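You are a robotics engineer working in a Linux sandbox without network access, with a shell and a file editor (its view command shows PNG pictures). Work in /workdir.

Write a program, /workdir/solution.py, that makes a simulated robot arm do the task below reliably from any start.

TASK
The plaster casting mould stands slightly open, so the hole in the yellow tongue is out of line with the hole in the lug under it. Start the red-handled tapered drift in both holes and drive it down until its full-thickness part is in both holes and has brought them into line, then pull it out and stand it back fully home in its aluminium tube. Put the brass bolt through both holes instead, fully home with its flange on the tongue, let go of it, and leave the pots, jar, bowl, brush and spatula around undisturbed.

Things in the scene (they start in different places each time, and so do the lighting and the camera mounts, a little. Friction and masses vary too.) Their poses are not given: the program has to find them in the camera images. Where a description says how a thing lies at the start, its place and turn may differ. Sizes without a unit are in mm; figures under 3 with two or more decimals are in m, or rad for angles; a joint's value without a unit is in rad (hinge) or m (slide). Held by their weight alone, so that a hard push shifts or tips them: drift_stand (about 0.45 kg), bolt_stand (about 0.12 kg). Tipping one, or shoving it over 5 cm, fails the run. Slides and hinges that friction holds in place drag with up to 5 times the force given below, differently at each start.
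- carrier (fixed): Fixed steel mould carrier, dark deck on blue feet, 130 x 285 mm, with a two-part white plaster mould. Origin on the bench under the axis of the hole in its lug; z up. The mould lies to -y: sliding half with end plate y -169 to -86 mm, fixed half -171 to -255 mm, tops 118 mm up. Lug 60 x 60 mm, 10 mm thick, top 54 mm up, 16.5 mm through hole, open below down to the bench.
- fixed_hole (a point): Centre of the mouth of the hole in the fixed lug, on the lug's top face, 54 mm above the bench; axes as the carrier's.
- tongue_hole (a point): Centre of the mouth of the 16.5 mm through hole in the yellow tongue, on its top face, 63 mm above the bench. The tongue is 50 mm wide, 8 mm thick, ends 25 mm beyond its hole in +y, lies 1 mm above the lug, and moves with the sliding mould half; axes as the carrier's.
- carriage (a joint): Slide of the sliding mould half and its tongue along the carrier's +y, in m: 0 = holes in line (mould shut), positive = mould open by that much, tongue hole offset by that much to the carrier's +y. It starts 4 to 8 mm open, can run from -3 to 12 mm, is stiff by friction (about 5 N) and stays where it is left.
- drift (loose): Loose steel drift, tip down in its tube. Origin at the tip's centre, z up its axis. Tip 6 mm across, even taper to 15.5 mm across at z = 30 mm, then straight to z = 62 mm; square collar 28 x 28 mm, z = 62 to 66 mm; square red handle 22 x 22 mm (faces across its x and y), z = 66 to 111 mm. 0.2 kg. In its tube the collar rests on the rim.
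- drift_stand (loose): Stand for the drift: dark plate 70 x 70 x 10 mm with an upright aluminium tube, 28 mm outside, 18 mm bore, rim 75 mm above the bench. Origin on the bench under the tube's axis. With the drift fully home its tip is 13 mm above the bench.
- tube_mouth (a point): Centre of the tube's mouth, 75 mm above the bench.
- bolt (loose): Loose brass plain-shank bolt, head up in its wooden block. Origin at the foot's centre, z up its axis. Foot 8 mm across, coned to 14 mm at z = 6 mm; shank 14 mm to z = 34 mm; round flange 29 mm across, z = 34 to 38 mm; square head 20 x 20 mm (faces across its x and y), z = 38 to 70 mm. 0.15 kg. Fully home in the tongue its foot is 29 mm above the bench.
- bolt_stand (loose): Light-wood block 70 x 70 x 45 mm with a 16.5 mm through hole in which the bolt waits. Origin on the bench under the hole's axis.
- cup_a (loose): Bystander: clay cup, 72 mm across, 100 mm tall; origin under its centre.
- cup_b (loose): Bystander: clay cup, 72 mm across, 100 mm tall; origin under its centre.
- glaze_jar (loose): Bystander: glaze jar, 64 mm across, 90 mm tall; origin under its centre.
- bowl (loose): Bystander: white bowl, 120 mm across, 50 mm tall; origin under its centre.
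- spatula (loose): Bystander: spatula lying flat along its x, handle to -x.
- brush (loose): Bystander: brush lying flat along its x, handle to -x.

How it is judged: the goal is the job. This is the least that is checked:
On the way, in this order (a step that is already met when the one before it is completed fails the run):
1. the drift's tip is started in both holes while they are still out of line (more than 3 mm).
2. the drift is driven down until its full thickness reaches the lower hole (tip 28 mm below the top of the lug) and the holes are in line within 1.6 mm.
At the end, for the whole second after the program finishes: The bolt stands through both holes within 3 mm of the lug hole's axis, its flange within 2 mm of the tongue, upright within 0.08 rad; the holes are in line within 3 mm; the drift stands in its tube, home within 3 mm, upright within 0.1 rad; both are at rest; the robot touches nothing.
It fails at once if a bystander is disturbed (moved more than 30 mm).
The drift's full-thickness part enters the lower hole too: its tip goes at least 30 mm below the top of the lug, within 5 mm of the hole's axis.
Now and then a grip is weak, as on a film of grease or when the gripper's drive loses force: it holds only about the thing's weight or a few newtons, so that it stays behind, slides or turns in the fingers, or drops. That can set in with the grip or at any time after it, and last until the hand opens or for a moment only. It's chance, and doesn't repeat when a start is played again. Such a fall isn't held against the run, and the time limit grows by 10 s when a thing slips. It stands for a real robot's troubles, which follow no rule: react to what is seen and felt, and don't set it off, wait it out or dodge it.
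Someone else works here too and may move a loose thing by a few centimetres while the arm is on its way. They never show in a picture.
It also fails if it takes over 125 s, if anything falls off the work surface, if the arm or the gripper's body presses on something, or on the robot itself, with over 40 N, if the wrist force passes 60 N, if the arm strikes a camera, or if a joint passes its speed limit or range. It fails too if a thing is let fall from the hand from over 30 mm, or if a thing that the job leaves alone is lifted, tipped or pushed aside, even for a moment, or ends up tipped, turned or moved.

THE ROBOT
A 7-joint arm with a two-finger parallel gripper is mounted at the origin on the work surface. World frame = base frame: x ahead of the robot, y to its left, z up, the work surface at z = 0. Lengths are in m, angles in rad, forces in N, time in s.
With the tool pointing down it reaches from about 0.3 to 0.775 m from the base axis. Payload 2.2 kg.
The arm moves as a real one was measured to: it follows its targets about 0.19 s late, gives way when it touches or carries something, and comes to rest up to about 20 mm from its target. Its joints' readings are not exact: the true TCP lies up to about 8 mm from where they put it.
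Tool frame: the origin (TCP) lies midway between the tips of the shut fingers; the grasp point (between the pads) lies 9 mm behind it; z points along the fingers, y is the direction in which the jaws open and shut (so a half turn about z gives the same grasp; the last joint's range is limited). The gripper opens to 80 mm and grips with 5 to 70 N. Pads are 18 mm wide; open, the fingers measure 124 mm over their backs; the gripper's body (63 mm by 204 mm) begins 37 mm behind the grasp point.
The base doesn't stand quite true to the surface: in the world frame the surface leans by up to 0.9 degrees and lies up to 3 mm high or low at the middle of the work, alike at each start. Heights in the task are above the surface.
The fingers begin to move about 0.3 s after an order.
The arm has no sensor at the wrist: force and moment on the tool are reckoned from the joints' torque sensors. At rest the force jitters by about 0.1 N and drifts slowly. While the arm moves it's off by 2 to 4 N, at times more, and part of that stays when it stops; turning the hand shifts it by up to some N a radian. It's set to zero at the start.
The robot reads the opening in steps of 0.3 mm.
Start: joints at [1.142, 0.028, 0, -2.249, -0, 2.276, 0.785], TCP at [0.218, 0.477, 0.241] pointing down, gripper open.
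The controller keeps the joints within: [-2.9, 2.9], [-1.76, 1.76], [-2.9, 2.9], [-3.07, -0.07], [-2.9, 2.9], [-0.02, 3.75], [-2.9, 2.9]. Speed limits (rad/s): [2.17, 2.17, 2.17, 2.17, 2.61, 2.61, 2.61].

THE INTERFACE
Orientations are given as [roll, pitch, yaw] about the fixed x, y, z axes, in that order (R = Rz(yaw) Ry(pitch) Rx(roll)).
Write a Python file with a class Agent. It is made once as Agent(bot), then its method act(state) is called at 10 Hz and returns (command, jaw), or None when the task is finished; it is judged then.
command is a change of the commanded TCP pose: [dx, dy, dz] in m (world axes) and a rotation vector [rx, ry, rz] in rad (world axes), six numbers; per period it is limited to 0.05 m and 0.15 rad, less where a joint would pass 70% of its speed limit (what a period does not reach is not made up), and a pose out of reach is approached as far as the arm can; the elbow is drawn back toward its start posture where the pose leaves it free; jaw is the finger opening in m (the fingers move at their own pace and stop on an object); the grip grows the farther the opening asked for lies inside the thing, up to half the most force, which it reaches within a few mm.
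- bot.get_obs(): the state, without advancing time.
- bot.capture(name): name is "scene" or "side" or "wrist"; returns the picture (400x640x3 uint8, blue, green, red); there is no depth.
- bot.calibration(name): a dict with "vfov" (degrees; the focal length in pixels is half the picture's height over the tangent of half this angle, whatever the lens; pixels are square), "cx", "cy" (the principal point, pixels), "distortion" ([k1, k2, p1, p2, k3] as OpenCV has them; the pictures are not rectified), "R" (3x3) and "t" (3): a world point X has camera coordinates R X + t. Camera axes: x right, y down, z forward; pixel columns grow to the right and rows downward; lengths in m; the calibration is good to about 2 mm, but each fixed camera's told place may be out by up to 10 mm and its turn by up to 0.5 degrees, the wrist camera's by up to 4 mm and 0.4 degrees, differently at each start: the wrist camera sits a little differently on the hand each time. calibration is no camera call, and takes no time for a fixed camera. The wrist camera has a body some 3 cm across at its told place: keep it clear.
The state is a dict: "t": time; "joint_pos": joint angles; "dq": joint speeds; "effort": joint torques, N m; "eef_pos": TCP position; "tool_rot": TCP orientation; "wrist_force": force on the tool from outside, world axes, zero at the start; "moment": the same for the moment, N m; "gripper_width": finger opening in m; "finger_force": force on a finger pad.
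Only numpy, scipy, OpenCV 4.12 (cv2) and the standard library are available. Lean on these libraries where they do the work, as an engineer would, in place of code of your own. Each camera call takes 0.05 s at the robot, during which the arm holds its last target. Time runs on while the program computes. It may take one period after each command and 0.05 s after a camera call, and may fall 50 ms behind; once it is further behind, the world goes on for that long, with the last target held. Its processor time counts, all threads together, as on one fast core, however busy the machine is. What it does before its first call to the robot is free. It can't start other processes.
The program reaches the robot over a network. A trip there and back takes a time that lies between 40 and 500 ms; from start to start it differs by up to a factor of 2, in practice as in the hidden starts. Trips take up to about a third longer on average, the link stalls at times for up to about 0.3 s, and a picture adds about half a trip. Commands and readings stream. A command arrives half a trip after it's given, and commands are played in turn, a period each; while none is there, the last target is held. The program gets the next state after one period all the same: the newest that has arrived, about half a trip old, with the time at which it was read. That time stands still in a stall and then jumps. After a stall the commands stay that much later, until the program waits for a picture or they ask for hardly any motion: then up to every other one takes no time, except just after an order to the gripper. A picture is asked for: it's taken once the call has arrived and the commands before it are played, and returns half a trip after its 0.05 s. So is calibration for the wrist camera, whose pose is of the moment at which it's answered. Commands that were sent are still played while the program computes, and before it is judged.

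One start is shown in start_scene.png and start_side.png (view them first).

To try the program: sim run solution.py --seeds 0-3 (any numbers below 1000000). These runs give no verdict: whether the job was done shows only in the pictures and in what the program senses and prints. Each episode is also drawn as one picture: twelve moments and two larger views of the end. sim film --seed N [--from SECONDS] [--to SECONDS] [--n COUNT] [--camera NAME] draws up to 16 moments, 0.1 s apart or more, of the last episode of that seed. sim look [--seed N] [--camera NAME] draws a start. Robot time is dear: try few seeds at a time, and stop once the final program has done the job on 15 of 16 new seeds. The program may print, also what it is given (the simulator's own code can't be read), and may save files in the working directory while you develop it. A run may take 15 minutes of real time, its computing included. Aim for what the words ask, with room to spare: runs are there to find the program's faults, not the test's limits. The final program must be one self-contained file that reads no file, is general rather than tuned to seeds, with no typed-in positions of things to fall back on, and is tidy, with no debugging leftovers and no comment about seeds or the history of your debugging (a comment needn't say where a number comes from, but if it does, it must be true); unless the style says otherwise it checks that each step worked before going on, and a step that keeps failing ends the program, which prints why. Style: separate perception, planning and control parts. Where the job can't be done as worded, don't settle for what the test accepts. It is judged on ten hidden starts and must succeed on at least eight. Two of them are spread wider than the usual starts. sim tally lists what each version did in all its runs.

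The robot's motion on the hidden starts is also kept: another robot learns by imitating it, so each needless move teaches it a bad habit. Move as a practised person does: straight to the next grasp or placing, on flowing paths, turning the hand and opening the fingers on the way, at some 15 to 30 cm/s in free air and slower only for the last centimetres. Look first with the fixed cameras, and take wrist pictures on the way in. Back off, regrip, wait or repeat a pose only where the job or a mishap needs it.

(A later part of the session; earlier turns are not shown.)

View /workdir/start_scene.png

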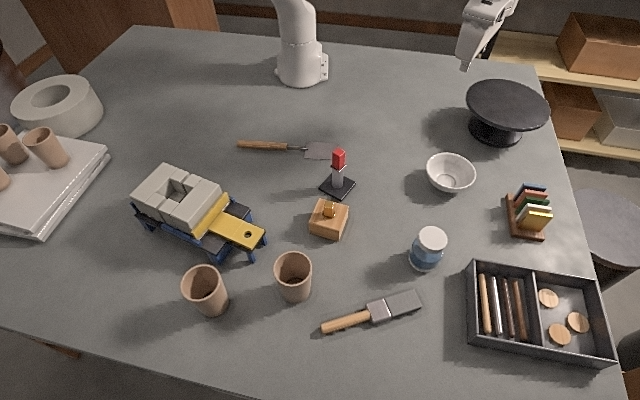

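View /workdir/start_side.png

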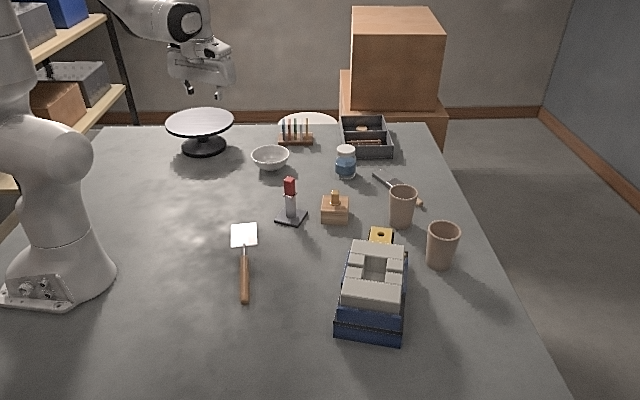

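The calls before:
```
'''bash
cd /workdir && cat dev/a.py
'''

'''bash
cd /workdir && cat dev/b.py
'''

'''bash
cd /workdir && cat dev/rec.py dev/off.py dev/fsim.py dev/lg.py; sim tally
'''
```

```text
"""Line up the mould's holes with the drift, stand the drift back in its tube, and fit the bolt.

Perception  fits edge models of the things to the pictures: roughly in a fixed camera, then to about
            a millimetre in one wrist picture before each grasp or insertion.
Planning    chooses hand poses and flowing paths over a height map of the bench.
Control     streams the paths, cancels the arm's friction and lag, and lowers things by feel.
The job     strings the steps together, checks each, and recovers from slips.
"""
import itertools
from collections import deque
from dataclasses import dataclass
from typing import NamedTuple

import cv2
import numpy as np
from scipy.spatial.transform import Rotation

cv2.setNumThreads(1)

MM = 1e-3
QUARTER = np.pi / 2
UP = np.array([0.0, 0.0, 1.0])


class Trouble(Exception):
    """A step did not work."""


class Dropped(Trouble):
    """The held thing has left the fingers."""


# ---------------------------------------------------------------- geometry

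def pose(position=(0, 0, 0), rotvec=(0, 0, 0)):
    """4x4 rigid transform."""
    T = np.eye(4)
    T[:3, :3] = cv2.Rodrigues(np.array(rotvec, float))[0]
    T[:3, 3] = position
    return T


def upright(position, yaw):
    return pose(position, (0, 0, yaw))


def shifted(T, offset):
    """T moved by an offset given in its parent's axes."""
    return pose(offset) @ T


def apply(T, points):
    return np.asarray(points) @ T[:3, :3].T + T[:3, 3]


def inv(T):
    return np.linalg.inv(T)


def rotvec_of(T):
    return Rotation.from_matrix(T[:3, :3]).as_rotvec()


def difference(a, b):
    """Shift and turn, in the parent's axes, from pose b to pose a."""
    return np.r_[(a - b)[:3, 3], rotvec_of(a[:3, :3] @ b[:3, :3].T)]


def nudged(T, change):
    """T after a shift and a turn about its own origin, both in its parent's axes."""
    result = pose(rotvec=change[3:]) @ T
    result[:3, 3] = T[:3, 3] + change[:3]
    return result


def tool_of(state):
    return pose(state["eef_pos"], Rotation.from_euler("xyz", state["tool_rot"]).as_rotvec())


def yaw_of(T):
    return np.arctan2(T[1, 0], T[0, 0])


def wrap(angle, period=2 * np.pi):
    return (angle + period / 2) % period - period / 2


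def unit(v):
    return v / np.maximum(np.linalg.norm(v, axis=-1, keepdims=True), 1e-12)


FLIP = pose(rotvec=(np.pi, 0, 0))
PADS = -9 * MM * UP


# ---------------------------------------------------------------- perception: shapes

# A part's edges(eye) yields points, their directions, and the points from which to test for hiding.

EDGE_STEP = 2 * MM


def along(a, b):
    """Points and directions spread over the segment a-b, clear of its ends."""
    count = int(np.clip(np.linalg.norm(b - a) / EDGE_STEP, 2, 24))
    share = (np.arange(count) + 1) / (count + 1)
    return a + np.outer(share, b - a), np.tile(unit(b - a), (count, 1))


def circle(z, radius, count=32):
    angle = np.arange(count) * 2 * np.pi / count
    c, s = np.cos(angle), np.sin(angle)
    return np.c_[radius * c, radius * s, np.full(count, z)], np.c_[-s, c, np.zeros(count)]


class Box:
    """Box with slightly rounded edges, given in mm."""

    def __init__(self, low, high, bevel=0.5):
        self.low, self.high, self.bevel = np.array(low) * MM, np.array(high) * MM, bevel * MM
        self.corners = np.array(list(itertools.product(*zip(self.low, self.high))))
        self.normals = np.vstack([np.eye(3), -np.eye(3)])
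        self.offsets = np.r_[self.high, -self.low]

    def edges(self, eye):
        facing = self.normals @ eye > self.offsets
        for i, j in itertools.combinations(range(6), 2):
            if j - i == 3 or not (facing[i] or facing[j]):
                continue
            axis = 3 - i % 3 - j % 3
            run = self.normals[axis]
            core = sum(self.normals[k] * (self.offsets[k] - self.bevel) for k in (i, j))
            a, b = core + run * self.low[axis], core + run * self.high[axis]
            out = unit(self.normals[i] + self.normals[j])
            if facing[i] != facing[j]:
                grazing = unit(np.cross(run, eye - a))
                out = grazing * np.sign(grazing @ out)
            points, directions = along(a + self.bevel * out, b + self.bevel * out)
            yield points, directions, points


def square(width, bottom, top, bevel=0.5):
    return Box((-width / 2, -width / 2, bottom), (width / 2, width / 2, top), bevel)


class Round:
    """Cylinder or taper about the z axis, given in mm."""

    def __init__(self, bottom, top, across, across_top=None, rims=(0, 1)):
        self.z = np.array([bottom, top]) * MM
        self.r = np.array([across, across_top or across]) * MM / 2
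        self.rims = rims
        self.slope = np.diff(self.r)[0] / np.diff(self.z)[0]
        self.corners = np.vstack([circle(z, r, 16)[0] for z, r in zip(self.z, self.r)])
        sides = circle(-self.slope, 1, 16)[0]
        self.normals = np.vstack([sides, UP, -UP])
        self.offsets = np.r_[np.full(16, self.r[0] - self.slope * self.z[0]), self.z[1], -self.z[0]]

    def edges(self, eye):
        for k in self.rims:
            points, directions = circle(self.z[k], self.r[k], 32 if self.r[k] > 6 * MM else 12)
            yield points, directions, points
        cosine = (self.r[0] + self.slope * (eye[2] - self.z[0])) / np.hypot(*eye[:2])
        if abs(cosine) < 1:
            for angle in np.arctan2(eye[1], eye[0]) + np.arccos(cosine) * np.array([-1, 1]):
                ends = np.c_[self.r * np.cos(angle), self.r * np.sin(angle), self.z]
                points, directions = along(*ends)
                yield points, directions, points


class Bore:
    """Round hole about the z axis through another part, given in mm."""

    corners = np.zeros((0, 3))
    normals = None

    def __init__(self, bottom, top, across):
        self.bottom, self.top, self.radius = bottom * MM, top * MM, across * MM / 2

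    def edges(self, eye):
        points, directions = circle(self.top, self.radius)
        yield points, directions, points
        points, directions = circle(self.bottom, self.radius)
        exits = points + (eye - points) * (self.top - self.bottom) / (eye[2] - self.bottom)
        seen = np.hypot(*exits[:, :2].T) < self.radius - MM
        yield points[seen], directions[seen], exits[seen]


def hidden(parts, points, eye):
    """Which points lie behind one of the convex parts, seen from the eye."""
    result = np.zeros(len(points), bool)
    start = points + unit(eye - points) * 2 * MM
    for part in parts:
        if part.normals is None:
            continue
        gap = part.offsets - 0.2 * MM - start @ part.normals.T
        rate = (eye - start) @ part.normals.T + 1e-12
        share = gap / rate
        enter = np.where(rate < 0, share, 0).max(axis=1)
        leave = np.where(rate > 0, share, 1).min(axis=1)
        result |= np.maximum(enter, 0) < np.minimum(leave, 1)
    return result


class PadOutline:
    """The clear edges of both finger pads in the tool frame, as measured in wrist pictures."""

    normals = None
    LINES = np.array([[(9.3, 0.65, -4.8), (9.3, 8.8, -4.8)],
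                      [(9.3, 8.8, -4.8), (8.45, 9.5, -18.7)],
                      [(8.45, 7.9, -18.7), (-8.45, 7.9, -18.7)],
                      [(-8.45, 7.9, -18.7), (-8.45, 0.15, -18.7)],
                      [(-8.45, -0.35, -18.7), (-8.45, -0.35, -12.7)]]) * MM

    def __init__(self, opening):
        lines = np.vstack([(self.LINES + (0, opening / 2, 0)) * (1, side, 1) for side in (1, -1)])
        self.corners = np.vstack([np.linspace(a, b, 12)[2:-2] for a, b in lines])
        self.directions = np.repeat(unit(lines[:, 1] - lines[:, 0]), 8, axis=0)

    def edges(self, eye):
        yield self.corners, self.directions, self.corners


def fingers(opening):
    """Rough solids of the fingers in the tool frame, for what they hide."""
    half = opening / MM / 2
    return [Box((-x, min(y), z[0]), (x, max(y), z[1]))
            for x, span, z in ((9, (0.5, 15), (-19, -2)), (11, (8, 28), (-50, -19)))
            for y in (half + np.array(span), -half - np.array(span))]


HANDLE = [square(22, 66, 111, 1.5)]
GRIP_END = HANDLE + [square(28, 62, 66, 0.7)]
DRIFT = GRIP_END + [Round(30, 62, 15.5, rims=()), Round(0, 30, 6, 15.5, rims=(0,))]
STAND = [square(70, 0, 10, 1.2), Round(10, 75, 28), Bore(10, 75, 18)]
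HEAD = [square(20, 38, 70, 1.5), Round(34.3, 37.7, 28.5)]
BOLT = HEAD + [Round(6, 34, 14, rims=()), Round(0, 6, 8, 14, rims=(0,))]
BLOCK = [square(70, 0, 45, 1.7)]
TONGUE = [Box((-25, -86, 55), (25, 25, 63), 0.9), Bore(55, 63, 16.5)]
END_PLATE = [Box((-55, -92, 57), (55, -86, 100))]
MOULD = [Box((-58, -255, 54), (58, -86, 118))]


def deck(opening):
    """The lug and the deck in the tongue's frame, with the mould open by so much."""
    back = opening / MM
    return [Box((-30, -30 - back, 44), (30, 30 - back, 54), 0.9), Box((-65, -255, 44), (65, -30 - back, 54), 1.2)]


def corners_of(parts):
    return np.vstack([part.corners for part in parts])


@dataclass(eq=False)
class Pin:
    """A thing that is held by its square top end and put into holes; heights from its lower end."""
    name: str
    parts: list
    top_parts: list
    colour: tuple
    coloured: list
    length: float
    width: float
    shoulder: float
    grip: float
    weight: float
    lying_tilts: tuple


# Colours are a range of hue in degrees (red = 0) and a least saturation.
RED, YELLOW, BRASS, WOOD = ((-25, 12), 0.3), ((33, 62), 0.36), ((28, 60), 0.27), ((20, 48), 0.22)
DRIFT_PIN = Pin("drift", DRIFT, GRIP_END, RED, HANDLE, length=111 * MM, width=22 * MM, shoulder=62 * MM,
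                grip=76 * MM, weight=2.0, lying_tilts=(0.07, -0.18))
BOLT_PIN = Pin("bolt", BOLT, HEAD, BRASS, BOLT, length=70 * MM, width=20 * MM, shoulder=34 * MM,
               grip=50 * MM, weight=1.5, lying_tilts=(0.14, -0.26))
TUBE_TOP, BLOCK_TOP, TONGUE_TOP, LUG_TOP = 75 * MM, 45 * MM, 63 * MM, 54 * MM


@dataclass(eq=False)
class Socket:
    """A hole that takes a pin; the pose is that of the point on the bench under it."""
    parts: list
    top: float
    pose: np.ndarray

    @property
    def mouth(self):
        return apply(self.pose, UP * self.top)

    def home(self, pin, yaw):
        """Pose of the pin when it is fully home."""
        return self.pose @ upright(UP * (self.top - pin.shoulder), yaw - yaw_of(self.pose))


# ---------------------------------------------------------------- perception: pictures

OUTLINE_WEIGHT = 120


class View:
    """One rectified, colour-balanced picture, where it was taken from, and what blocks the sight."""

    def __init__(self, picture, lens, camera):
        focal = picture.shape[0] / 2 / np.tan(np.radians(lens["vfov"]) / 2)
        self.focal, self.centre = focal, np.array([lens["cx"], lens["cy"]])
        K = np.array([[focal, 0, lens["cx"]], [0, focal, lens["cy"]], [0, 0, 1]])
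        self.size = np.array(picture.shape[1::-1])
        maps = cv2.initUndistortRectifyMap(K, np.array(lens["distortion"]), None, K, tuple(self.size), cv2.CV_32FC1)
        image = cv2.remap(picture, *maps, cv2.INTER_LINEAR, borderMode=cv2.BORDER_REPLICATE).astype(np.float32)
        samples = image[::6, ::6].reshape(-1, 3)
        greys = samples[np.ptp(samples, axis=1) < 0.25 * samples.max(axis=1)]
        self.image = image * (0.45 / np.median(greys, axis=0)).astype(np.float32)
        self.camera = camera
        self.blockers = []
        self._hsv = self._grain = None

    @property
    def eye(self):
        return self.camera[:3, 3]

    def project(self, points):
        local = (points - self.eye) @ self.camera[:3, :3]
        return local[..., :2] / np.maximum(local[..., 2:], 0.01) * self.focal + self.centre

    def at_height(self, pixels, z):
        flat = (np.asarray(pixels, float) - self.centre) / self.focal
        ray = np.concatenate([flat, np.ones_like(flat[..., :1])], axis=-1) @ self.camera[:3, :3].T
        return self.eye + ray * (z - self.eye[2]) / ray[..., 2:]

    def colour(self, hues, saturation):
        """Mask of the pixels within a range of hue (degrees, red = 0) and above a saturation."""
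        if self._hsv is None:
            self._hsv = cv2.cvtColor(cv2.blur(self.image, (3, 3)), cv2.COLOR_BGR2HSV)
            self._hsv[..., 0] -= 360 * (self._hsv[..., 0] > 300)
        return cv2.inRange(self._hsv, (hues[0], saturation, 0.08), (hues[1], 2, 9)) // 255

    def patches(self, colour, height, least):
        """Places within the arm's reach of colour patches at a height and of at least some area (m^2)."""
        mask = cv2.morphologyEx(self.colour(*colour), cv2.MORPH_OPEN, np.ones((3, 3), np.uint8))
        _, _, stats, centres = cv2.connectedComponentsWithStats(mask)
        places = self.at_height(centres[1:], height)
        areas = stats[1:, cv2.CC_STAT_AREA] * np.sum((places - self.eye) ** 2, axis=1) / self.focal ** 2
        radii = np.hypot(*places[:, :2].T)
        return places[(areas > least) & (radii > 0.22) & (radii < 0.82) & (places[:, 0] > 0.1)]

    def grain(self):
        """Edge direction at each pixel, as a doubled-angle vector that saturates at length 1."""
        if self._grain is None:
            smooth = cv2.GaussianBlur(self.image, (0, 0), 0.8)
            gx, gy = (cv2.Sobel(smooth, -1, *order, scale=1 / 8) for order in ((1, 0), (0, 1)))
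            xx, yy, xy = (cv2.transform(a * b, np.full((1, 3), 1 / 3)) for a, b in ((gx, gx), (gy, gy), (gx, gy)))
            norm = xx + yy + 0.012 ** 2
            self._grain = cv2.merge([(xx - yy) / norm, 2 * xy / norm])
        return self._grain

    def outline(self, parts, T):
        """Visible edge points of the parts at pose T and the edges' directions, in the parts' frame."""
        eye = apply(inv(T), self.eye)
        points, directions, exits = map(np.vstack, zip(*(e for part in parts for e in part.edges(eye))))
        seen = ~hidden(parts, exits, eye)
        for other, place in self.blockers:
            seen &= ~hidden(other, apply(inv(place) @ T, exits), apply(inv(place), self.eye))
        pixels = self.project(apply(T, points))
        seen &= np.all((pixels > 6) & (pixels < self.size - 6), axis=1)
        return points[seen], directions[seen]

    def trace(self, T, points, directions):
        """Pixels of edge points and the edges' normals in the picture."""
        pixels = self.project(apply(T, points))
        run = unit(self.project(apply(T, points + directions * 1e-4)) - pixels)
        return pixels, run[:, ::-1] * (-1, 1)

    def silhouette(self, parts, T):
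        return [cv2.convexHull(self.project(apply(T, part.corners)).astype(np.float32))[:, 0]
                for part in parts if len(part.corners)]


def sample(image, pixels):
    return cv2.remap(image, pixels.astype(np.float32), None, cv2.INTER_LINEAR, borderMode=cv2.BORDER_REPLICATE)


def doubled(directions):
    x, y = directions[..., 0], directions[..., 1]
    return np.stack([x * x - y * y, 2 * x * y], axis=-1)


def fill(canvas, polygons, value):
    for polygon in polygons:
        cv2.fillConvexPoly(canvas, np.round(polygon * 16).astype(np.int32), value, shift=4)


class Fit(NamedTuple):
    pose: np.ndarray
    support: float


def best_of(fits):
    return max(fits, key=lambda fit: fit.support, default=Fit(np.eye(4), 0.0))


def confirmed(fit, least, what):
    if fit.support < least:
        raise Trouble(f"cannot make out the {what} (match {fit.support:.2f})")
    return fit.pose


def turned(T, period, step):
    """T at all turns about its z axis within a period."""
    return [T @ upright((0, 0, 0), yaw) for yaw in np.arange(-period / 2, period / 2, step)]


def search(view, parts, poses, reach, mask=None, coloured=None):
    """Slide each pose's outline over the picture, up to reach (m); returns the best match.

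    With a mask, the silhouette of the coloured parts is matched against it as well.
    """
    anchor = corners_of(parts).mean(axis=0)
    pixel = np.linalg.norm(apply(poses[0], anchor) - view.eye) / view.focal
    scale = 0.5 if pixel < 1.2 * MM else 1.0
    slide, border = int(reach / pixel * scale) + 1, 8
    grain = cv2.resize(view.grain(), None, fx=scale, fy=scale, interpolation=cv2.INTER_AREA)
    layers = [cv2.GaussianBlur(grain, (0, 0), 0.8)]
    if mask is not None:
        signed = mask.astype(np.float32) * 2 - 1
        for other, place in view.blockers:
            fill(signed, view.silhouette(other, place), 0)
        layers.append(cv2.resize(signed, None, fx=scale, fy=scale, interpolation=cv2.INTER_AREA))
    field = np.dstack(layers)

    def shrink(pixels):
        return (pixels + 0.5) * scale - 0.5

    best = Fit(poses[0], -1.0)
    for T in poses:
        points, directions = view.outline(parts, T)
        if len(points) < 12:
            continue
        pixels, normals = view.trace(T, points, directions)
        pixels = np.round(shrink(pixels)).astype(int)
        low = pixels.min(axis=0) - border
        size = pixels.max(axis=0) + border - low
        template = np.zeros((size[1], size[0], field.shape[2]), np.float32)
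        np.add.at(template[..., :2], tuple((pixels - low).T[::-1]), doubled(normals) / len(pixels))
        if mask is not None:
            inside = np.zeros(size[::-1], np.uint8)
            fill(inside, [shrink(p) - low for p in view.silhouette(coloured or parts, T)], 1)
            around = cv2.dilate(inside, np.ones((9, 9), np.uint8)) - inside
            template[..., 2] = (inside / max(inside.sum(), 1) - around / max(around.sum(), 1)) / 2
        window = cv2.warpAffine(field, np.c_[np.eye(2), slide - low], tuple(size + 2 * slide), flags=cv2.INTER_NEAREST)
        _, score, _, where = cv2.minMaxLoc(cv2.matchTemplate(window, template, cv2.TM_CCORR))
        if score > best.support:
            middle = apply(T, anchor)
            found = view.at_height(view.project(middle) + (np.array(where) - slide) / scale, middle[2])
            best = Fit(shifted(T, found - middle), score)
    return best


def scan(view, parts, poses):
    """Score many similar poses (n x 4 x 4) by how well their outlines follow the picture's edges."""
    points, directions = view.outline(parts, poses[0])
    pixels, ahead = (view.project(p @ poses[:, :3, :3].transpose(0, 2, 1) + poses[:, None, :3, 3])
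                     for p in (points, points + directions * 1e-4))
    return -np.sum(sample(view.grain(), pixels) * doubled(unit(ahead - pixels)), axis=2).mean(axis=1)


def nearest_edges(view, pixels, normals, span):
    """Offset along each normal of the most plausible image edge, and how clear that edge is (0 to 1)."""
    steps = np.arange(-span - 1.5, span + 1.6, 0.5)
    line = pixels[:, None] + steps[None, :, None] * normals[:, None]
    run = (normals[:, ::-1] * (-1, 1))[:, None]
    profile = sum(sample(view.image, line + k * run) for k in (-1.2, 0, 1.2)) / 3
    # The lens blurs light, not pixel values: edges are located in the one and rated in the other.
    slope, contrast = (np.linalg.norm(p[:, 3:] - p[:, :-3], axis=2) / 2.6 for p in (profile ** 2.2, profile))
    offsets = (steps[3:] + steps[:-3])[1:-1] / 2
    left, middle, right = slope[:, :-2], slope[:, 1:-1], slope[:, 2:]
    clarity = (1 - 1 / (1 + (contrast[:, 1:-1] / 0.018) ** 2)) * ((middle >= left) & (middle > right))
    pick = np.arange(len(pixels)), np.argmax(clarity * np.exp(-0.5 * (offsets / (0.7 * span)) ** 2), axis=1)
    vertex = 0.25 * (left - right)[pick] / np.minimum((left - 2 * middle + right)[pick], -1e-9)
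    return offsets[pick[1]] + np.clip(vertex, -0.25, 0.25), clarity[pick]


def refine(view, parts, start, spread, prior=None, pivot=(0, 0, 0), spans=(4, 3, 2, 1.5, 1.5)):
    """Fit the parts' edges to the picture.

    spread is the expected deviation from the prior pose, in the parts' own axes: three shifts of
    the pivot and three turns about it. The support is the share of the outline that is confirmed.
    """
    T, prior = start, start if prior is None else prior
    pivot = np.array(pivot, float)
    stiffness = np.diag(1 / np.square(spread))
    support = 0.0
    for turn, span in enumerate(spans):
        if turn in (0, 2):
            points, directions = view.outline(parts, T)
        if len(points) < 6:
            return Fit(T, 0.0)
        pixels, normals = view.trace(T, points, directions)
        offsets, clarity = nearest_edges(view, pixels, normals, span)
        shift = np.stack([np.sum((view.project(apply(T, points + 1e-5 * axis)) - pixels) * normals, axis=1) / 1e-5
                          for axis in np.eye(3)], axis=1)
        jacobian = np.hstack([shift, np.cross(points - pivot, shift)])
        away = inv(prior) @ T
        deviation = np.r_[apply(away, pivot) - pivot, rotvec_of(away)]
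        step = np.zeros(6)
        for _ in range(4):
            misfit = offsets - jacobian @ step
            weights = OUTLINE_WEIGHT / len(points) * clarity / (1 + (misfit / (0.35 * span)) ** 2) ** 2
            step = np.linalg.solve(jacobian.T * weights @ jacobian + stiffness,
                                   jacobian.T @ (weights * offsets) - stiffness @ deviation)
        T = T @ pose(pivot + step[:3], step[3:]) @ pose(-pivot)
        support = np.mean((clarity > 0.2) & (np.abs(misfit) < 1))
    return Fit(T, support)
```

```text
# ---------------------------------------------------------------- perception: finding the things

def camera_of(calibration):
    T = np.eye(4)
    T[:3, :3], T[:3, 3] = calibration["R"], calibration["t"]
    return inv(T)


class Cameras:
    """Takes the pictures."""

    def __init__(self, bot):
        self.bot = bot
        self.lens = bot.calibration("wrist")
        state = bot.get_obs()
        self.mount = inv(tool_of(state)) @ camera_of(self.lens)
        # The pads' place in the picture tells where the camera really sits on the hand.
        view = View(bot.capture("wrist"), self.lens, self.mount)
        pads = [PadOutline(state["gripper_width"])]
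        starts = (search(view, pads, [pose(UP * z * MM)], 6 * MM).pose for z in (-3, -1, 1, 3))
        fit = best_of(refine(view, pads, start, (0.003,) * 6, prior=np.eye(4)) for start in starts)
        if fit.support > 0.55:
            self.mount = inv(fit.pose) @ self.mount

    def fixed(self, name):
        calibration = self.bot.calibration(name)
        return View(self.bot.capture(name), calibration, camera_of(calibration))

    def wrist(self):
        """A wrist picture and the state that goes with it, taken again if the arm was still moving."""
        for _ in range(3):
            picture = self.bot.capture("wrist")
            state = self.bot.get_obs()
            if np.abs(state["dq"][:6]).max() < 0.06:
                break
        view = View(picture, self.lens, tool_of(state) @ self.mount)
        view.blockers.append((fingers(state["gripper_width"]), tool_of(state)))
        return view, state


def from_afar(view, parts, start):
    return refine(view, parts, start, (0.01, 0.01, 1e-4, 1e-4, 1e-4, 0.3), spans=(2, 1.5, 1.5)).pose


def survey(view, second_view):
    """Rough poses of the drift, the tongue, the block and the bolt in the fixed cameras.

    second_view() is called only for a thing that the first view does not show clearly.
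    """
    def spot(what, parts, colour, area, rise, period, reach):
        def best_in(v):
            middle = corners_of(parts)[:, 2].mean() + rise
            return best_of(search(v, parts, turned(upright((x, y, rise), 0), period, 0.15), reach, v.colour(*colour))
                           for x, y, _ in v.patches(colour, middle, area)), v

        fit, seen_in = best_in(view)
        if fit.support < 1.08:
            fit, seen_in = max((fit, view), best_in(second_view()), key=lambda found: found[0].support)
        T = from_afar(seen_in, parts, confirmed(fit, 0.8, what))
        view.blockers.append((parts, T))
        return T

    drift = spot("drift", HANDLE, RED, 2e-4, TUBE_TOP - DRIFT_PIN.shoulder, QUARTER, 0.01)
    tongue = spot("tongue", TONGUE + END_PLATE, YELLOW, 1.5e-3, 0, 2 * np.pi, 0.08)
    block = spot("bolt's block", BLOCK, WOOD, 2e-3, 0, QUARTER, 0.04)
    bolt = search(view, HEAD, turned(shifted(block, UP * (BLOCK_TOP - BOLT_PIN.shoulder)), QUARTER, 0.13), 2 * MM)
    return drift, tongue, block, from_afar(view, HEAD, bolt.pose)


def close_up(view, parts, guess, reach, period, height, doubt, colour=None, coloured=None):
    """Fit of upright parts within reach of a guess whose height is in so much doubt."""
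    mask = view.colour(*colour) if colour else None
    rough = search(view, parts, turned(guess, period, 0.12), reach, mask, coloured).pose
    starts = (search(view, parts, turned(shifted(rough, UP * dz), 0.12, 0.04), 4 * MM, mask, coloured).pose
              for dz in (-doubt, 0, doubt))
    spread = (0.01, 0.01, 0.7 * doubt, 0.01, 0.01, 0.3)
    return best_of(refine(view, parts, start, spread, rough, UP * height) for start in starts)


def along_sight(view, T, point, rise):
    """T raised or lowered without moving one of its points in the picture."""
    sight = apply(T, point) - view.eye
    return shifted(T, sight / sight[2] * rise)


def find_drift_in_stand(view, guess):
    """Poses of the drift and of its stand."""
    tip = TUBE_TOP - DRIFT_PIN.shoulder
    drift = confirmed(close_up(view, GRIP_END, guess, 0.08, QUARTER, 0.09, 4 * MM, RED, HANDLE), 0.6, "drift")
    view.blockers.append((GRIP_END, drift))
    stand = close_up(view, STAND[:2], drift @ pose(-UP * tip), 5 * MM, QUARTER, 0.01, 4 * MM)
    if stand.support > 0.4:
        drift = along_sight(view, drift, UP * 0.09, (stand.pose[2, 3] + tip - drift[2, 3]) / 2)
    return drift, upright(drift[:3, 3] - UP * tip, yaw_of(stand.pose))


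def find_stand(view, guess):
    return confirmed(close_up(view, STAND, guess, 0.07, QUARTER, TUBE_TOP, 2 * MM), 0.42, "drift's stand")


def find_bolt_in_block(view, guess):
    """Poses of the bolt and of its block."""
    block = confirmed(close_up(view, BLOCK, guess, 0.08, QUARTER, BLOCK_TOP, 4 * MM, WOOD), 0.55, "bolt's block")
    rough = search(view, HEAD, turned(block @ pose(UP * (BLOCK_TOP - BOLT_PIN.shoulder)), QUARTER, 0.08), 2 * MM)
    bolt = refine(view, HEAD, rough.pose, (0.001, 0.001, 0.0005, 0.003, 0.003, 0.3))
    return confirmed(bolt, 0.42, "bolt"), block


def find_tongue(view, guess, opening):
    """Pose of the tongue, given about how far the mould is open."""
    rough = confirmed(close_up(view, TONGUE, guess, 0.035, 0.36, TONGUE_TOP, 5 * MM, YELLOW), 0.45, "tongue")
    view.blockers.append((END_PLATE + MOULD, rough))
    mouth = UP * TONGUE_TOP
    # The wide deck fixes the distance; the tongue alone then fixes its hole.
    whole = best_of(refine(view, TONGUE + deck(opening), along_sight(view, rough, mouth, dz * MM),
                           (0.01, 0.01, 0.004, 0.008, 0.008, 0.1), pivot=mouth, spans=(2, 2, 1.5, 1.5))
                    for dz in (-4, -2, 0, 2, 4))
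    return refine(view, TONGUE, whole.pose, (0.003, 0.003, 3e-4, 0.001, 0.001, 0.01),
                  pivot=mouth, spans=(2, 1.5, 1.5)).pose


def find_in_holes(view, pin, holes):
    """Pose of a pin that stands in the mould's holes, home or not."""
    mask = view.colour(*RED) if pin is DRIFT_PIN else None
    home = holes.home(pin, 0)
    view.blockers.append((END_PLATE + MOULD, holes.pose))
    spread = (0.004, 0.004, 0.002, 0.03, 0.03, 0.3)

    def fit_at(rise):
        rough = search(view, pin.top_parts, turned(shifted(home, UP * rise), QUARTER, 0.1),
                       3 * MM + rise / 4, mask, pin.coloured)
        return refine(view, pin.top_parts, rough.pose, spread, pivot=UP * pin.grip)

    at_home = fit_at(0)
    raised = best_of(fit_at(rise) for rise in np.arange(7 * MM, pin.shoulder - 5 * MM, 7 * MM))
    return confirmed(raised if raised.support > at_home.support + 0.08 else at_home, 0.42, pin.name)


def lying_poses(pin, place, yaws):
    """Poses of the pin lying on a level surface with its top end over a place."""
    for tilt in pin.lying_tilts:
        T = pose(rotvec=(0, QUARTER + tilt, 0)) @ pose(-UP * pin.grip)
        T = shifted(T, -UP * apply(T, corners_of(pin.parts))[:, 2].min())
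        for yaw in yaws:
            yield upright(place, yaw) @ T


def find_lying(view, pin, level):
    """Best match of the pin lying on the bench, wherever a patch of its colour shows."""
    mask = view.colour(*pin.colour)
    yaws = np.arange(0, 2 * np.pi, 0.2)
    return best_of(search(view, pin.parts, list(lying_poses(pin, (x, y, level), yaws)), 0.035, mask, pin.coloured)
                   for x, y, _ in view.patches(pin.colour, level + 0.015, 3e-4))


def find_lying_near(view, pin, guess, level):
    """Exact pose of the pin that lies about where guessed."""
    place = np.r_[apply(guess, UP * pin.grip)[:2], level]
    yaws = np.arctan2(guess[1, 2], guess[0, 2]) + np.arange(-0.3, 0.31, 0.05)
    rough = search(view, pin.parts, list(lying_poses(pin, place, yaws)), 0.03, view.colour(*pin.colour), pin.coloured)
    fit = refine(view, pin.parts, rough.pose, (0.002, 0.005, 0.005, 0.1, 0.03, 0.03), pivot=UP * pin.grip)
    return confirmed(fit, 0.4, f"fallen {pin.name}")


def find_held(view, tool, pin, parts, grasp):
    """Pose of the held pin in the tool frame; it may have slid or turned since it was as 'grasp' says."""
    pivot = apply(inv(grasp), PADS)
    spread = (0.002, 0.001, 0.002, 0.01, 0.015, 0.01)
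    expected = tool @ grasp
    starts = (search(view, parts, [expected @ pose(UP * dz * MM)], 2 * MM).pose for dz in (0, -2, 2, -4, 4))
    fit = best_of(refine(view, parts, start, spread, expected, pivot) for start in starts)

    turns = np.array([tool @ pose(PADS + (x * MM, 0, 0), (0, pitch, 0)) @ pose(-PADS) @ grasp
                      for pitch in sorted(np.arange(-0.45, 0.46, 0.03), key=abs) for x in (0, -3, 3)])
    slides = np.arange(pivot[2] - pin.length - 6 * MM, pivot[2] - pin.shoulder - 11 * MM, MM)
    poses = (turns[:, None] @ np.array([pose(UP * slide) for slide in sorted(slides, key=abs)])).reshape(-1, 4, 4)
    slipped = best_of(refine(view, parts, poses[k], spread, pivot=pivot)
                      for k in np.argsort(scan(view, parts, poses))[-4:])
    if slipped.support > fit.support + 0.08:
        fit = slipped
    view.blockers.append((parts, fit.pose))
    return inv(tool) @ confirmed(fit, 0.4, f"{pin.name} in the hand")


class Relief:
    """Height map of the bench: the bystanders as a fixed camera saw them, and the known solids."""

    CELL, CORNER, CELLS = 4 * MM, np.array([0.0, -0.6]), (250, 350)
    TALLEST_BYSTANDER, MARGIN = 0.1, 3

    def __init__(self, view, solids):
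        """Whatever stands out from the grey bench and is no known solid is taken to be a bystander."""
        mask = view.colour((-60, 300), 0.2) | (cv2.blur(view.image, (3, 3)).min(axis=2) > 0.62)
        known = np.zeros_like(mask)
        for parts, T in solids:
            fill(known, view.silhouette(parts, T), 1)
        mask[cv2.dilate(known, np.ones((7, 7), np.uint8)) > 0] = 0
        for operation in (cv2.MORPH_CLOSE, cv2.MORPH_OPEN):
            mask = cv2.morphologyEx(mask, operation, cv2.getStructuringElement(cv2.MORPH_ELLIPSE, (13, 13)))
        columns, rows = np.meshgrid(*map(np.arange, self.CELLS))
        ground = np.dstack([columns * self.CELL + self.CORNER[0], rows * self.CELL + self.CORNER[1], 0 * rows])
        solid = np.ones(rows.shape, np.uint8)
        self.bystanders = np.zeros(rows.shape, np.float32)
        for z in np.arange(0.025, self.TALLEST_BYSTANDER, 0.02):
            solid &= sample(mask, view.project(ground + UP * z))
            self.bystanders[solid > 0] = min(z + 0.02, self.TALLEST_BYSTANDER)
        self.update(solids)

    def update(self, solids):
        heights = self.bystanders.copy()
        blocks = [apply(T, part.corners) for parts, T in solids for part in parts if len(part.corners)]
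        for corners in blocks:
            layer = np.zeros_like(heights)
            outline = cv2.convexHull(((corners[:, :2] - self.CORNER) / self.CELL).astype(np.float32))
            fill(layer, [outline], float(corners[:, 2].max()))
            heights = np.maximum(heights, layer)
        self.heights = cv2.dilate(heights, cv2.getStructuringElement(cv2.MORPH_ELLIPSE, (2 * self.MARGIN + 1,) * 2))

    def under(self, points):
        cells = np.clip(np.round((points[:, :2] - self.CORNER) / self.CELL).astype(int), 0, np.array(self.CELLS) - 1)
        return self.heights[cells[:, 1], cells[:, 0]]


# ---------------------------------------------------------------- planning

PERIOD = 0.1
SPEED, ACCELERATION, TURN_RATE, TURN_ACCELERATION = 0.3, 1.3, 1.15, 6.0
LINED_UP = 14 * MM
LAST_JOINT_MIDDLE, LAST_JOINT_RANGE = 0.785, 2.6


def lattice(low, high):
    axes = [np.linspace(a, b, int((b - a) / 10) + 2) for a, b in zip(low, high)]
    return np.stack(np.meshgrid(*axes), axis=-1).reshape(-1, 3) * MM


# The gripper's body, the wrist camera and the wrist, in the tool frame.
HAND = np.vstack([lattice((-31.5, -102, -106), (31.5, 102, -46)), lattice((60, -26, -110), (96, 10, -75)),
                  lattice((-45, -45, -220), (45, 45, -106))])


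def hand_at(position, yaw):
    """Tool pose pointing down."""
    return upright(position, yaw) @ FLIP


def twist(T):
    """Turn of the hand about the vertical, from the middle of the last joint's range."""
    heading = np.arctan2(T[0, 1], -T[1, 1])
    return wrap(heading - np.arctan2(T[1, 3], T[0, 3]) - LAST_JOINT_MIDDLE)


def heading_of(T):
    """Yaw of the hand, counted so that turning evenly between two of them stays within the joint's range."""
    return twist(T) + np.arctan2(T[1, 3], T[0, 3]) + LAST_JOINT_MIDDLE


def headroom(T, relief):
    points = apply(T, HAND)
    return np.min(points[:, 2] - relief.under(points))


def cruise_height(a, b, relief, gap):
    """Height at which whatever hangs lowest passes from a to b."""
    spread = lattice((-30, -30, 0), (30, 30, 0))
    corridor = (np.linspace(a, b, 30)[:, None] + spread).reshape(-1, 3)
    return max(relief.under(corridor).max() + gap, relief.TALLEST_BYSTANDER + 0.012)


def plan_grasp(pin, T, headings, relief):
    """Tool pose for taking a standing pin: the hand clear of obstacles, and turning least between the headings."""
    options = []
    for face in turned(T, 2 * np.pi, QUARTER):
        tool = face @ pose(UP * pin.grip) @ FLIP
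        if abs(twist(tool)) < LAST_JOINT_RANGE:
            lift = max(0.008 - headroom(tool, relief), 0)
            cost = sum((heading_of(tool) - other) ** 2 for other in headings) + 300 * lift
            options.append((cost, tool @ pose(-UP * min(lift, pin.length - pin.grip - 0.014))))
    return min(options, key=lambda option: option[0])[1]


def plan_lying_grasp(pin, T, relief):
    """Tool pose for taking a lying pin, leaning over its top end so that the pin can be turned upright."""
    pads = apply(T, UP * (pin.length + pin.shoulder + 7 * MM) / 2) + UP * 4 * MM
    tool = hand_at(pads, np.arctan2(-T[1, 2], -T[0, 2]))
    excess = twist(tool) - np.clip(twist(tool), -LAST_JOINT_RANGE - 0.15, LAST_JOINT_RANGE + 0.15)
    tool = nudged(tool, np.r_[0, 0, 0, -UP * excess])
    for lean in (0.75, 0.62, 0.5, 0.38):
        leaning = tool @ pose(rotvec=(0, lean, 0)) @ pose(-PADS)
        if headroom(leaning, relief) > 3 * MM:
            return leaning
    raise Trouble(f"the {pin.name} lies too close to other things for the hand")


def plan_insertion(socket, depth, grasp, heading, relief):
    """Tool pose with the held pin so deep in the socket: the hand clear, within reach, near a heading."""
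    def cost(tool):
        wrist = np.hypot(*apply(tool, -0.22 * UP)[:2])
        return ((heading_of(tool) - heading) ** 2 + 1000 * max(0.008 - headroom(tool, relief), 0)
                + 100 * max(wrist - 0.7, 0.33 - wrist, 0) + 100 * (abs(twist(tool)) > LAST_JOINT_RANGE))

    return min((T @ inv(grasp) for T in turned(socket.pose @ upright(UP * (socket.top - depth), heading - yaw_of(socket.pose)),
                                               2 * np.pi, np.pi / 12)), key=cost)


def ease(share):
    share = np.clip(share, 0, 1)
    return share * share * (3 - 2 * share)


def duration(distance, angle=0.0):
    """Time for an eased stroke."""
    return max(1.5 * distance / SPEED, np.sqrt(6 * distance / ACCELERATION),
               1.5 * angle / TURN_RATE, np.sqrt(6 * angle / TURN_ACCELERATION), PERIOD)


def path(start, end, over=0.0, clear=0.0):
    """Tool poses, a period apart, of one flowing move.

    The hand rises to the height 'over', sets off sideways once above 'clear', and sinks as it arrives.
    """
    top = max(start[2, 3], end[2, 3], over)
    rise, sink = top - start[2, 3], top - end[2, 3]
    across = (end - start)[:3, 3] * (1, 1, 0)
    swing = heading_of(end) - heading_of(start)
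    tilt = difference(pose(rotvec=-UP * swing) @ end, start)[3:]
    t_rise, t_sink = 1.3 * duration(rise), duration(sink)
    t_across = duration(np.linalg.norm(across), abs(swing) + 1.5 * np.linalg.norm(tilt))
    set_off = 0.0
    while start[2, 3] + rise * ease(set_off / t_rise) < min(clear, top) - 0.1 * MM:
        set_off += PERIOD / 4
    if rise == 0 and end[2, 3] >= over:
        sink_from, t_sink = 0.0, max(t_sink, t_across)
    else:
        sink_from = max(t_rise, set_off + t_across - 0.6 * t_sink)
    for t in np.arange(PERIOD, max(set_off + t_across, sink_from + t_sink * (sink > 0)) + PERIOD, PERIOD):
        share = ease((t - set_off) / t_across)
        T = pose(rotvec=UP * swing * share) @ pose(rotvec=tilt * share) @ start
        height = rise * ease(t / t_rise) - sink * ease((t - sink_from) / t_sink)
        T[:3, 3] = start[:3, 3] + across * share + UP * height
        yield T


class Descent:
    """The way from the tool pose 'start' down to 'goal', by the depth of the working point.

    Depth counts from a mouth that lies 'length' above the goal; the hand lines up before it gets
    there. track(depth) is an offset from the straight way.
    """

    def __init__(self, start, goal, point, length, track=lambda depth: 0):
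        self.goal, self.point, self.length, self.track = goal, point, length, track
        self.mouth = apply(goal, point) + UP * length
        gap = apply(start, point) - self.mouth
        self.first = -gap[2]
        self.run = max(gap[2] - LINED_UP, 3 * MM)
        self.aside = gap * (1, 1, 0) - track(self.first)
        self.turn = difference(start, goal)[3:]
        self.lining_pace = min(0.06, self.run / duration(1.5 * np.linalg.norm(self.aside), np.linalg.norm(self.turn)))

    def at(self, depth):
        share = 1 - ease((depth - self.first) / self.run)
        T = pose(rotvec=self.turn * share) @ self.goal
        return shifted(T, self.mouth - UP * depth + self.aside * share + self.track(depth) - apply(T, self.point))

    def depth_of(self, tool):
        return self.mouth[2] - apply(tool, self.point)[2]


def drift_track(tongue):
    """Offset of the drift's tip from the tongue's hole, by its depth below the tongue's top.

    The tip enters on the side where the holes overlap and leans that way on its way down to the
    lug, so that it finds the lower hole whether the mould is open by 4 or by 8 mm.
    """
    return lambda depth: -tongue[:3, 1] * np.interp(depth / MM, (0, 5, 20, 39), (2.5, 4.5, 4.5, 5.5)) * MM


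def squared_grasp(tool, pin, T):
    """Pose in the tool frame of the pin at T once the jaws have centred and squared it."""
    loose = inv(tool) @ T
    level = apply(inv(loose), PADS)[2]
    pitch = np.arctan2(-loose[0, 2], -loose[2, 2])
    return pose(apply(loose, UP * level) * (1, 0, 1), (0, pitch, 0)) @ FLIP @ pose(-UP * level)


def is_leaning(grasp):
    return grasp[2, 2] > -np.cos(0.5)
```

```text
"""Runs solution.py, prints what it measured and saves what it saw."""
import sys, pickle, os, glob, time
import numpy as np
np.set_printoptions(precision=1, suppress=True, linewidth=160)
S={'__name__':'solution_dev'}
import types; M=types.ModuleType('solution_dev'); sys.modules['solution_dev']=M; S=M.__dict__
exec(compile(open('/workdir/solution.py').read(),'solution.py','exec'),S)
NOW=[0]
_c=S['confirmed']
def conf(fit,least,what):
    print('  %.1f %s %.2f'%(NOW[0],what,fit.support),fit.pose[:3,3]*1e3,'%.2f'%S['yaw_of'](fit.pose)); return _c(fit,least,what)
S['confirmed']=conf
_h=S['find_held']
def held(*a):
    g=_h(*a); print('     grasp',a[4][:3,3]*1e3,'->',g[:3,3]*1e3,S['rotvec_of'](g@S['FLIP'])*1e3); return g
S['find_held']=held
_l=S['Arm'].lower
def lower(s,way,*a):
    p=yield from _l(s,way,*a); print('  %.1f lowered'%NOW[0],np.array(p)*(1e3,1e3,1,1),'delay',s.delay); return p
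S['Arm'].lower=lower
class Bot:
    def __init__(s,b,o): s.b=b; s.o=o
    def get_obs(s): return s.b.get_obs()
    def calibration(s,n):
        c=s.b.calibration(n); s.o.cal[n]=c; return c
    def capture(s,n):
        im=s.b.capture(n); a=s.o.a
        s.o.pics.append(dict(name=n,im=im,st=s.b.get_obs(),grasp=a.arm and a.arm.grasp,**{k:getattr(a,k).pose for k in ('holes','tube','block') if hasattr(a,k)})); return im
BASE=S['Agent']
#INJECT
class Agent:
    def __init__(s,bot):
        s.cal={}; s.pics=[]; s.log=[]; s.a=BASE(Bot(bot,s))
        k=len(glob.glob('/workdir/data/r_*.pk'))
        while True:
            s.f='/workdir/data/r_%03d.pk'%k
            try: open(s.f,'xb').close(); break
            except FileExistsError: k+=1
        print(s.f)
    def save(s):
        pickle.dump(dict(cal=s.cal,pics=s.pics,log=s.log,mount=s.a.cameras.mount),open(s.f,'wb'))
    def act(s,st):
        r=None; NOW[0]=st['t']
        try: r=s.a.act(st)
        finally:
            a=s.a.arm
            if a: s.log.append((st,a.reference,a.trim,a.point,a.jaw,a.sent))
            if r is None or len(s.log)%25==0: s.save()
        return r
from fsim import *
import solution
x=np.load('data/fit_full.npy'); P=np.exp(x[None,:33])
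class Plant:
    def __init__(s,d):
        s.qc=Q0.copy(); s.T=kin(Q0)[0]; s.q=np.array([[1.1419,0.0356,0,-2.2479,0,2.2764,0.7854]]); s.v=s.q*0; s.t=0; s.states=[]; s.d=d; s.load=0
        for _ in range(15): s.tick(np.zeros(6))
    def tick(s,c):
        s.T=nudged(s.T,c); n=ik(s.qc,s.T); J=kin(s.q[0])[1]; K,D,M=mats(P,J)
        for i in range(5): s.q,s.v=advance(s.q,s.v,(s.qc+(n-s.qc)*(i+1)/5)[None],K,D,M,P[:,18:25],x[33:40]+(x[40]-s.load)*J[2],.02)
        s.qc=n; s.t+=.1; T=kin(s.q[0])[0]
        s.states.append(dict(t=s.t,joint_pos=s.q[0],eef_pos=T[:3,3],tool_rot=Rotation.from_matrix(T[:3,:3]).as_euler('xyz'),wrist_force=np.zeros(3),gripper_width=.022))
    def run(s,arm,g,f=None):
        for c,_ in g:
            s.tick(c); arm.state=s.states[-1-s.d]
            if f: f(tool_of(s.states[-1]))
    def look(s,arm):
        s.run(arm,arm.wait(3))
        for _ in range(2): s.tick(np.zeros(6))
        arm.rested(s.states[-1],True); s.pic=s.states[-1]
        for _ in range(s.d+2): s.tick(np.zeros(6))
        arm.state=s.states[-1-s.d]
def trial(seed,d):
    r=np.random.default_rng(seed); pl=Plant(d); arm=Arm(pl.states[-1])
    a=np.array([r.uniform(.4,.62),r.uniform(.15,.38),.086]); b=np.array([r.uniform(.43,.65),r.uniform(-.06,.15),.063]); y0,y1=r.uniform(0,1.2),r.uniform(-.5,.5)
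    pl.run(arm,arm.follow(path(arm.reference,hand_at(a+UP*.071+np.r_[r.normal(0,.005,2),0],y0)))); pl.look(arm)
    way,f,l=descent(arm.reference,hand_at(a,y0),arm.point,.038)
    pl.run(arm,arm.lower(way,f,.038,lambda p:l if p.depth<-LINED_UP else .07,lambda r:12,lambda p:p.depth>=.038)); pl.run(arm,arm.wait(9))
    eg=difference(tool_of(pl.states[-1]),hand_at(a,y0))/MM
    arm.holding,arm.grasp=DRIFT_PIN,pose((0,0,.073))@FLIP; pl.load=2; t0=apply(tool_of(pl.states[-1]),arm.point); tr=[]
    pl.run(arm,arm.follow(path(arm.reference,hand_at(b+UP*.113+np.r_[r.normal(0,.005,2),0],y1),.193,.178)),lambda T:tr.append(apply(T,arm.point)-t0)); pl.look(arm)
    tr=np.array(tr); lift=np.linalg.norm(tr[tr[:,2]<.05,:2],axis=1).max()/MM
    way,f,l=descent(arm.reference,hand_at(b+UP*(.073-.051),y1),arm.point,.051); tr=[]
    pl.run(arm,arm.lower(way,f,.051,lambda p:l if p.depth<-LINED_UP else .022,lambda r:12,lambda p:p.reached>.045),lambda T:tr.append(apply(T,arm.point)-b)); tr=np.array(tr)/MM
    at=lambda z:tr[np.argmin(abs(tr[:,2]-z)),:2]
    return np.r_[eg,lift,at(0),at(-9),at(-30),arm.delay]
if __name__=='__main__':
  np.set_printoptions(precision=1,floatmode='fixed')
  from multiprocessing import Pool
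  def go(c):
    ArmModel.MG,Arm.REST,ArmModel.LAG,g,ArmModel.ALPHA=c; Arm.FREE=np.array([.3,.3,.15,.1,.1,.1])*g
    R=np.array([trial(s,(2,4,6)[s%3]) for s in range(12)]); return c,np.sqrt((R**2).mean(0)),abs(R).max(0)
  for c,a,b in Pool(4).map(go,[(m,r,l,g,al) for m in (0,.5,1) for r in (0,.5,1) for l,al in ((.13,.6),(.16,.5)) for g in (1,)]): print(c,a[:-1],b[[0,1,2,6,7,8]])
import sys,pickle,glob; sys.path.insert(0,'.')
from solution import *
from scipy.optimize import least_squares
np.set_printoptions(precision=3,suppress=True,linewidth=200)
LK=((0,.333,0),(0,0,-1),(0,.316,1),(.0825,0,1),(-.0825,.384,-1),(0,0,1),(.088,0,1))
PRE=[pose((a,0,0),(al*np.pi/2,0,0))@pose((0,0,d)) for a,d,al in LK]; TIP=upright((0,0,.219),-np.pi/4)
def kin(q):
    T=np.eye(4);F=[]
    for P,x in zip(PRE,q):
        c,s=np.cos(x),np.sin(x);T=T@P@np.array([[c,-s,0,0],[s,c,0,0],[0,0,1,0],[0,0,0,1]]);F.append(T)
    F=np.array(F);T=T@TIP
    return T,np.vstack([np.cross(F[:,:3,2],T[:3,3]-F[:,:3,3]).T,F[:,:3,2].T])
Q0=np.array([1.142,0.028,0,-2.249,0,2.276,0.785])
def ik(q,T,k=.08):
    J=kin(q)[1]; q=q+(np.eye(7)-np.linalg.pinv(J)@J)[:,2]*-k*q[2]
    for _ in range(3):
        C,J=kin(q); q=q+np.linalg.pinv(J)@np.r_[(T-C)[:3,3],rotvec_of(T@inv(C))]
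    return q
def mats(p,J):
    Jt=J.T[None]; r=lambda a,b:np.repeat(np.c_[a,b],3,1)[:,None]; I=np.eye(7)
    return Jt*r(p[:,0],p[:,1])@J+p[:,2:9,None]*I, Jt*r(p[:,9],p[:,10])@J+p[:,11:18,None]*I, Jt*r(p[:,25],0*p[:,25])@J+p[:,26:33,None]*I
def advance(q,v,qc,K,D,M,f,g,dt):
    b=(M@v[...,None])[...,0]+dt*((K@(qc-q)[...,None])[...,0]+g); A=M+dt*D+dt*dt*K; w=v
    for _ in range(4):
        w=np.linalg.solve(A+(dt*f/np.sqrt(w*w+.002**2)if _ else dt*f/np.sqrt(w*w+.02**2))[...,None]*np.eye(7),b[...,None])[...,0]
    return q+dt*w,w
if __name__=='__main__':
    runs=[]
    for k in (0,1):
        L=pickle.load(open('data/cal_%d.pk'%k,'rb'))['log']; t=np.array([l[0]['t'] for l in L]); q=np.array([l[0]['joint_pos'] for l in L])
        T0=tool_of(L[0][0]); N=kin(Q0)[0]; qc=[Q0]
        for l in L:
            T=l[5]@inv(T0)@N; T[:3,3]=l[5][:3,3]-T0[:3,3]+N[:3,3]; qc.append(ik(qc[-1],T))
        runs.append((t,q,np.array(qc),np.array([kin(x)[1] for x in q])))
    print('q3',runs[0][1][20:100:10,2],runs[0][2][16:96:10,2]); print('seed diff',np.abs(runs[0][1][60:280:20]-runs[1][1][60:280:20]).max(0))
    x0=np.log(np.r_[600,15,[40,50,40,25,30,50,10],37,2,[4,8,5,5,3,4,1],[.7,1,.5,.8,.45,1.2,.4],3,[.5,.8,.3,.2,.05,.05,.02]])
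    def sim(X):
        p=np.exp(X[:,:33]); out=[]; dt=.02
        for k,(t,qm,qc,Js) in enumerate(runs):
            q=np.tile(qm[0],(len(X),1)); v=q*0; Q=[q]; ts=np.arange(0,t[-1]+.05,dt)
            for n,tt in enumerate(ts[1:]):
                i=min(np.searchsorted(t,tt),len(t)-1)
                if n%5==0: K,D,M=mats(p,Js[i])
                u=np.clip((tt-X[:,41+k])/.1,0,len(qc)-1.001); j=u.astype(int); c=qc[j]+(qc[j+1]-qc[j])*(u-j)[:,None]
                q,v=advance(q,v,c,K,D,M,p[:,18:25],X[:,33:40]+X[:,40:41]*Js[i][2],dt); Q.append(q)
            Q=np.array(Q); u=t/dt; j=u.astype(int); e=Q[j]+(Q[j+1]-Q[j])*(u-j)[:,None,None]-qm[:,None]
            out.append(np.einsum('tij,tbj->bti',Js,e))
        return np.concatenate(out,1)
    sc=np.repeat([.0005,.003],3)
    R=lambda X:np.c_[(sim(X)/sc).reshape(len(X),-1),(X[:,:33]-x0)*np.r_[30,np.full(32,2)],X[:,33:40]*5,X[:,40]]
    def jac(x):
        r=R(np.vstack([x,x+np.eye(len(x))*3e-3])); return (r[1:]-r[0]).T/3e-3
    o=least_squares(lambda x:R(x[None])[0],np.r_[x0,np.zeros(7),-2,.2,.2],jac,loss='soft_l1',max_nfev=40);x=o.x;p=np.exp(x[:33]); np.save('data/fit.npy',x)
    print('K',p[:9],'\nD',p[9:18],'\nf',p[18:25],'\nM',p[25:],'\ng',x[33:41],'delay',x[41:]); e=sim(x[None])[0]/MM; print(np.sqrt((e**2).mean(0)),np.median(abs(e),0))
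import sys,pickle; sys.path.insert(0,'.')
from solution import *
np.set_printoptions(precision=1,suppress=True,linewidth=200,floatmode='fixed',sign=' ')
d=pickle.load(open('data/r_%03d.pk'%int(sys.argv[1]),'rb')); a,b=float(sys.argv[2]),float(sys.argv[3])
f=lambda v:' '.join('%6.1f'%x for x in v)
for st,ref,trim,pt,jaw,*_ in d['log']:
    if a<=st['t']<=b:
        T=tool_of(st); print('%5.2f'%st['t'],'|',f(apply(ref,pt)/MM),'|',f((apply(T,pt)-apply(ref,pt))/MM),'|',f(rotvec_of(T@inv(ref))/MM),'|',f(trim[:3]/MM),'| F',f(st['wrist_force']),'| %.1f %.0f'%(st['gripper_width']/MM,st['finger_force']))
version 1, dev/probe0.py: 2 runs, on seeds 0-1; peak wrist force 0 N, highest fall 0 mm, largest shift of a thing to be left alone 0 mm
version 2, dev/probe0.py: 12 runs, on seeds 0-11; peak wrist force 0 N, highest fall 0 mm, largest shift of a thing to be left alone 0 mm
version 3, dev/probe1.py: 4 runs, on seeds 0-3; peak wrist force 1 N, highest fall 0 mm, largest shift of a thing to be left alone 0 mm
version 4, dev/rec.py: 1 runs, on seeds 3; peak wrist force 8 N, highest fall 0 mm, largest shift of a thing to be left alone 6 mm
version 5, dev/probe2.py: 2 runs, on seeds 20-21; peak wrist force 1 N, highest fall 0 mm, largest shift of a thing to be left alone 0 mm
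version 6, dev/rec.py: 4 runs, on seeds 0-3; peak wrist force 16 N, highest fall 0 mm, largest shift of a thing to be left alone 2 mm
version 7, dev/rec.py: 8 runs, on seeds 4-11; peak wrist force 10 N, highest fall 0 mm, largest shift of a thing to be left alone 3 mm
version 8, dev/rec.py: 4 runs, on seeds 11-14; peak wrist force 15 N, highest fall 0 mm, largest shift of a thing to be left alone 1 mm
The program as it stands hasn't run.
```

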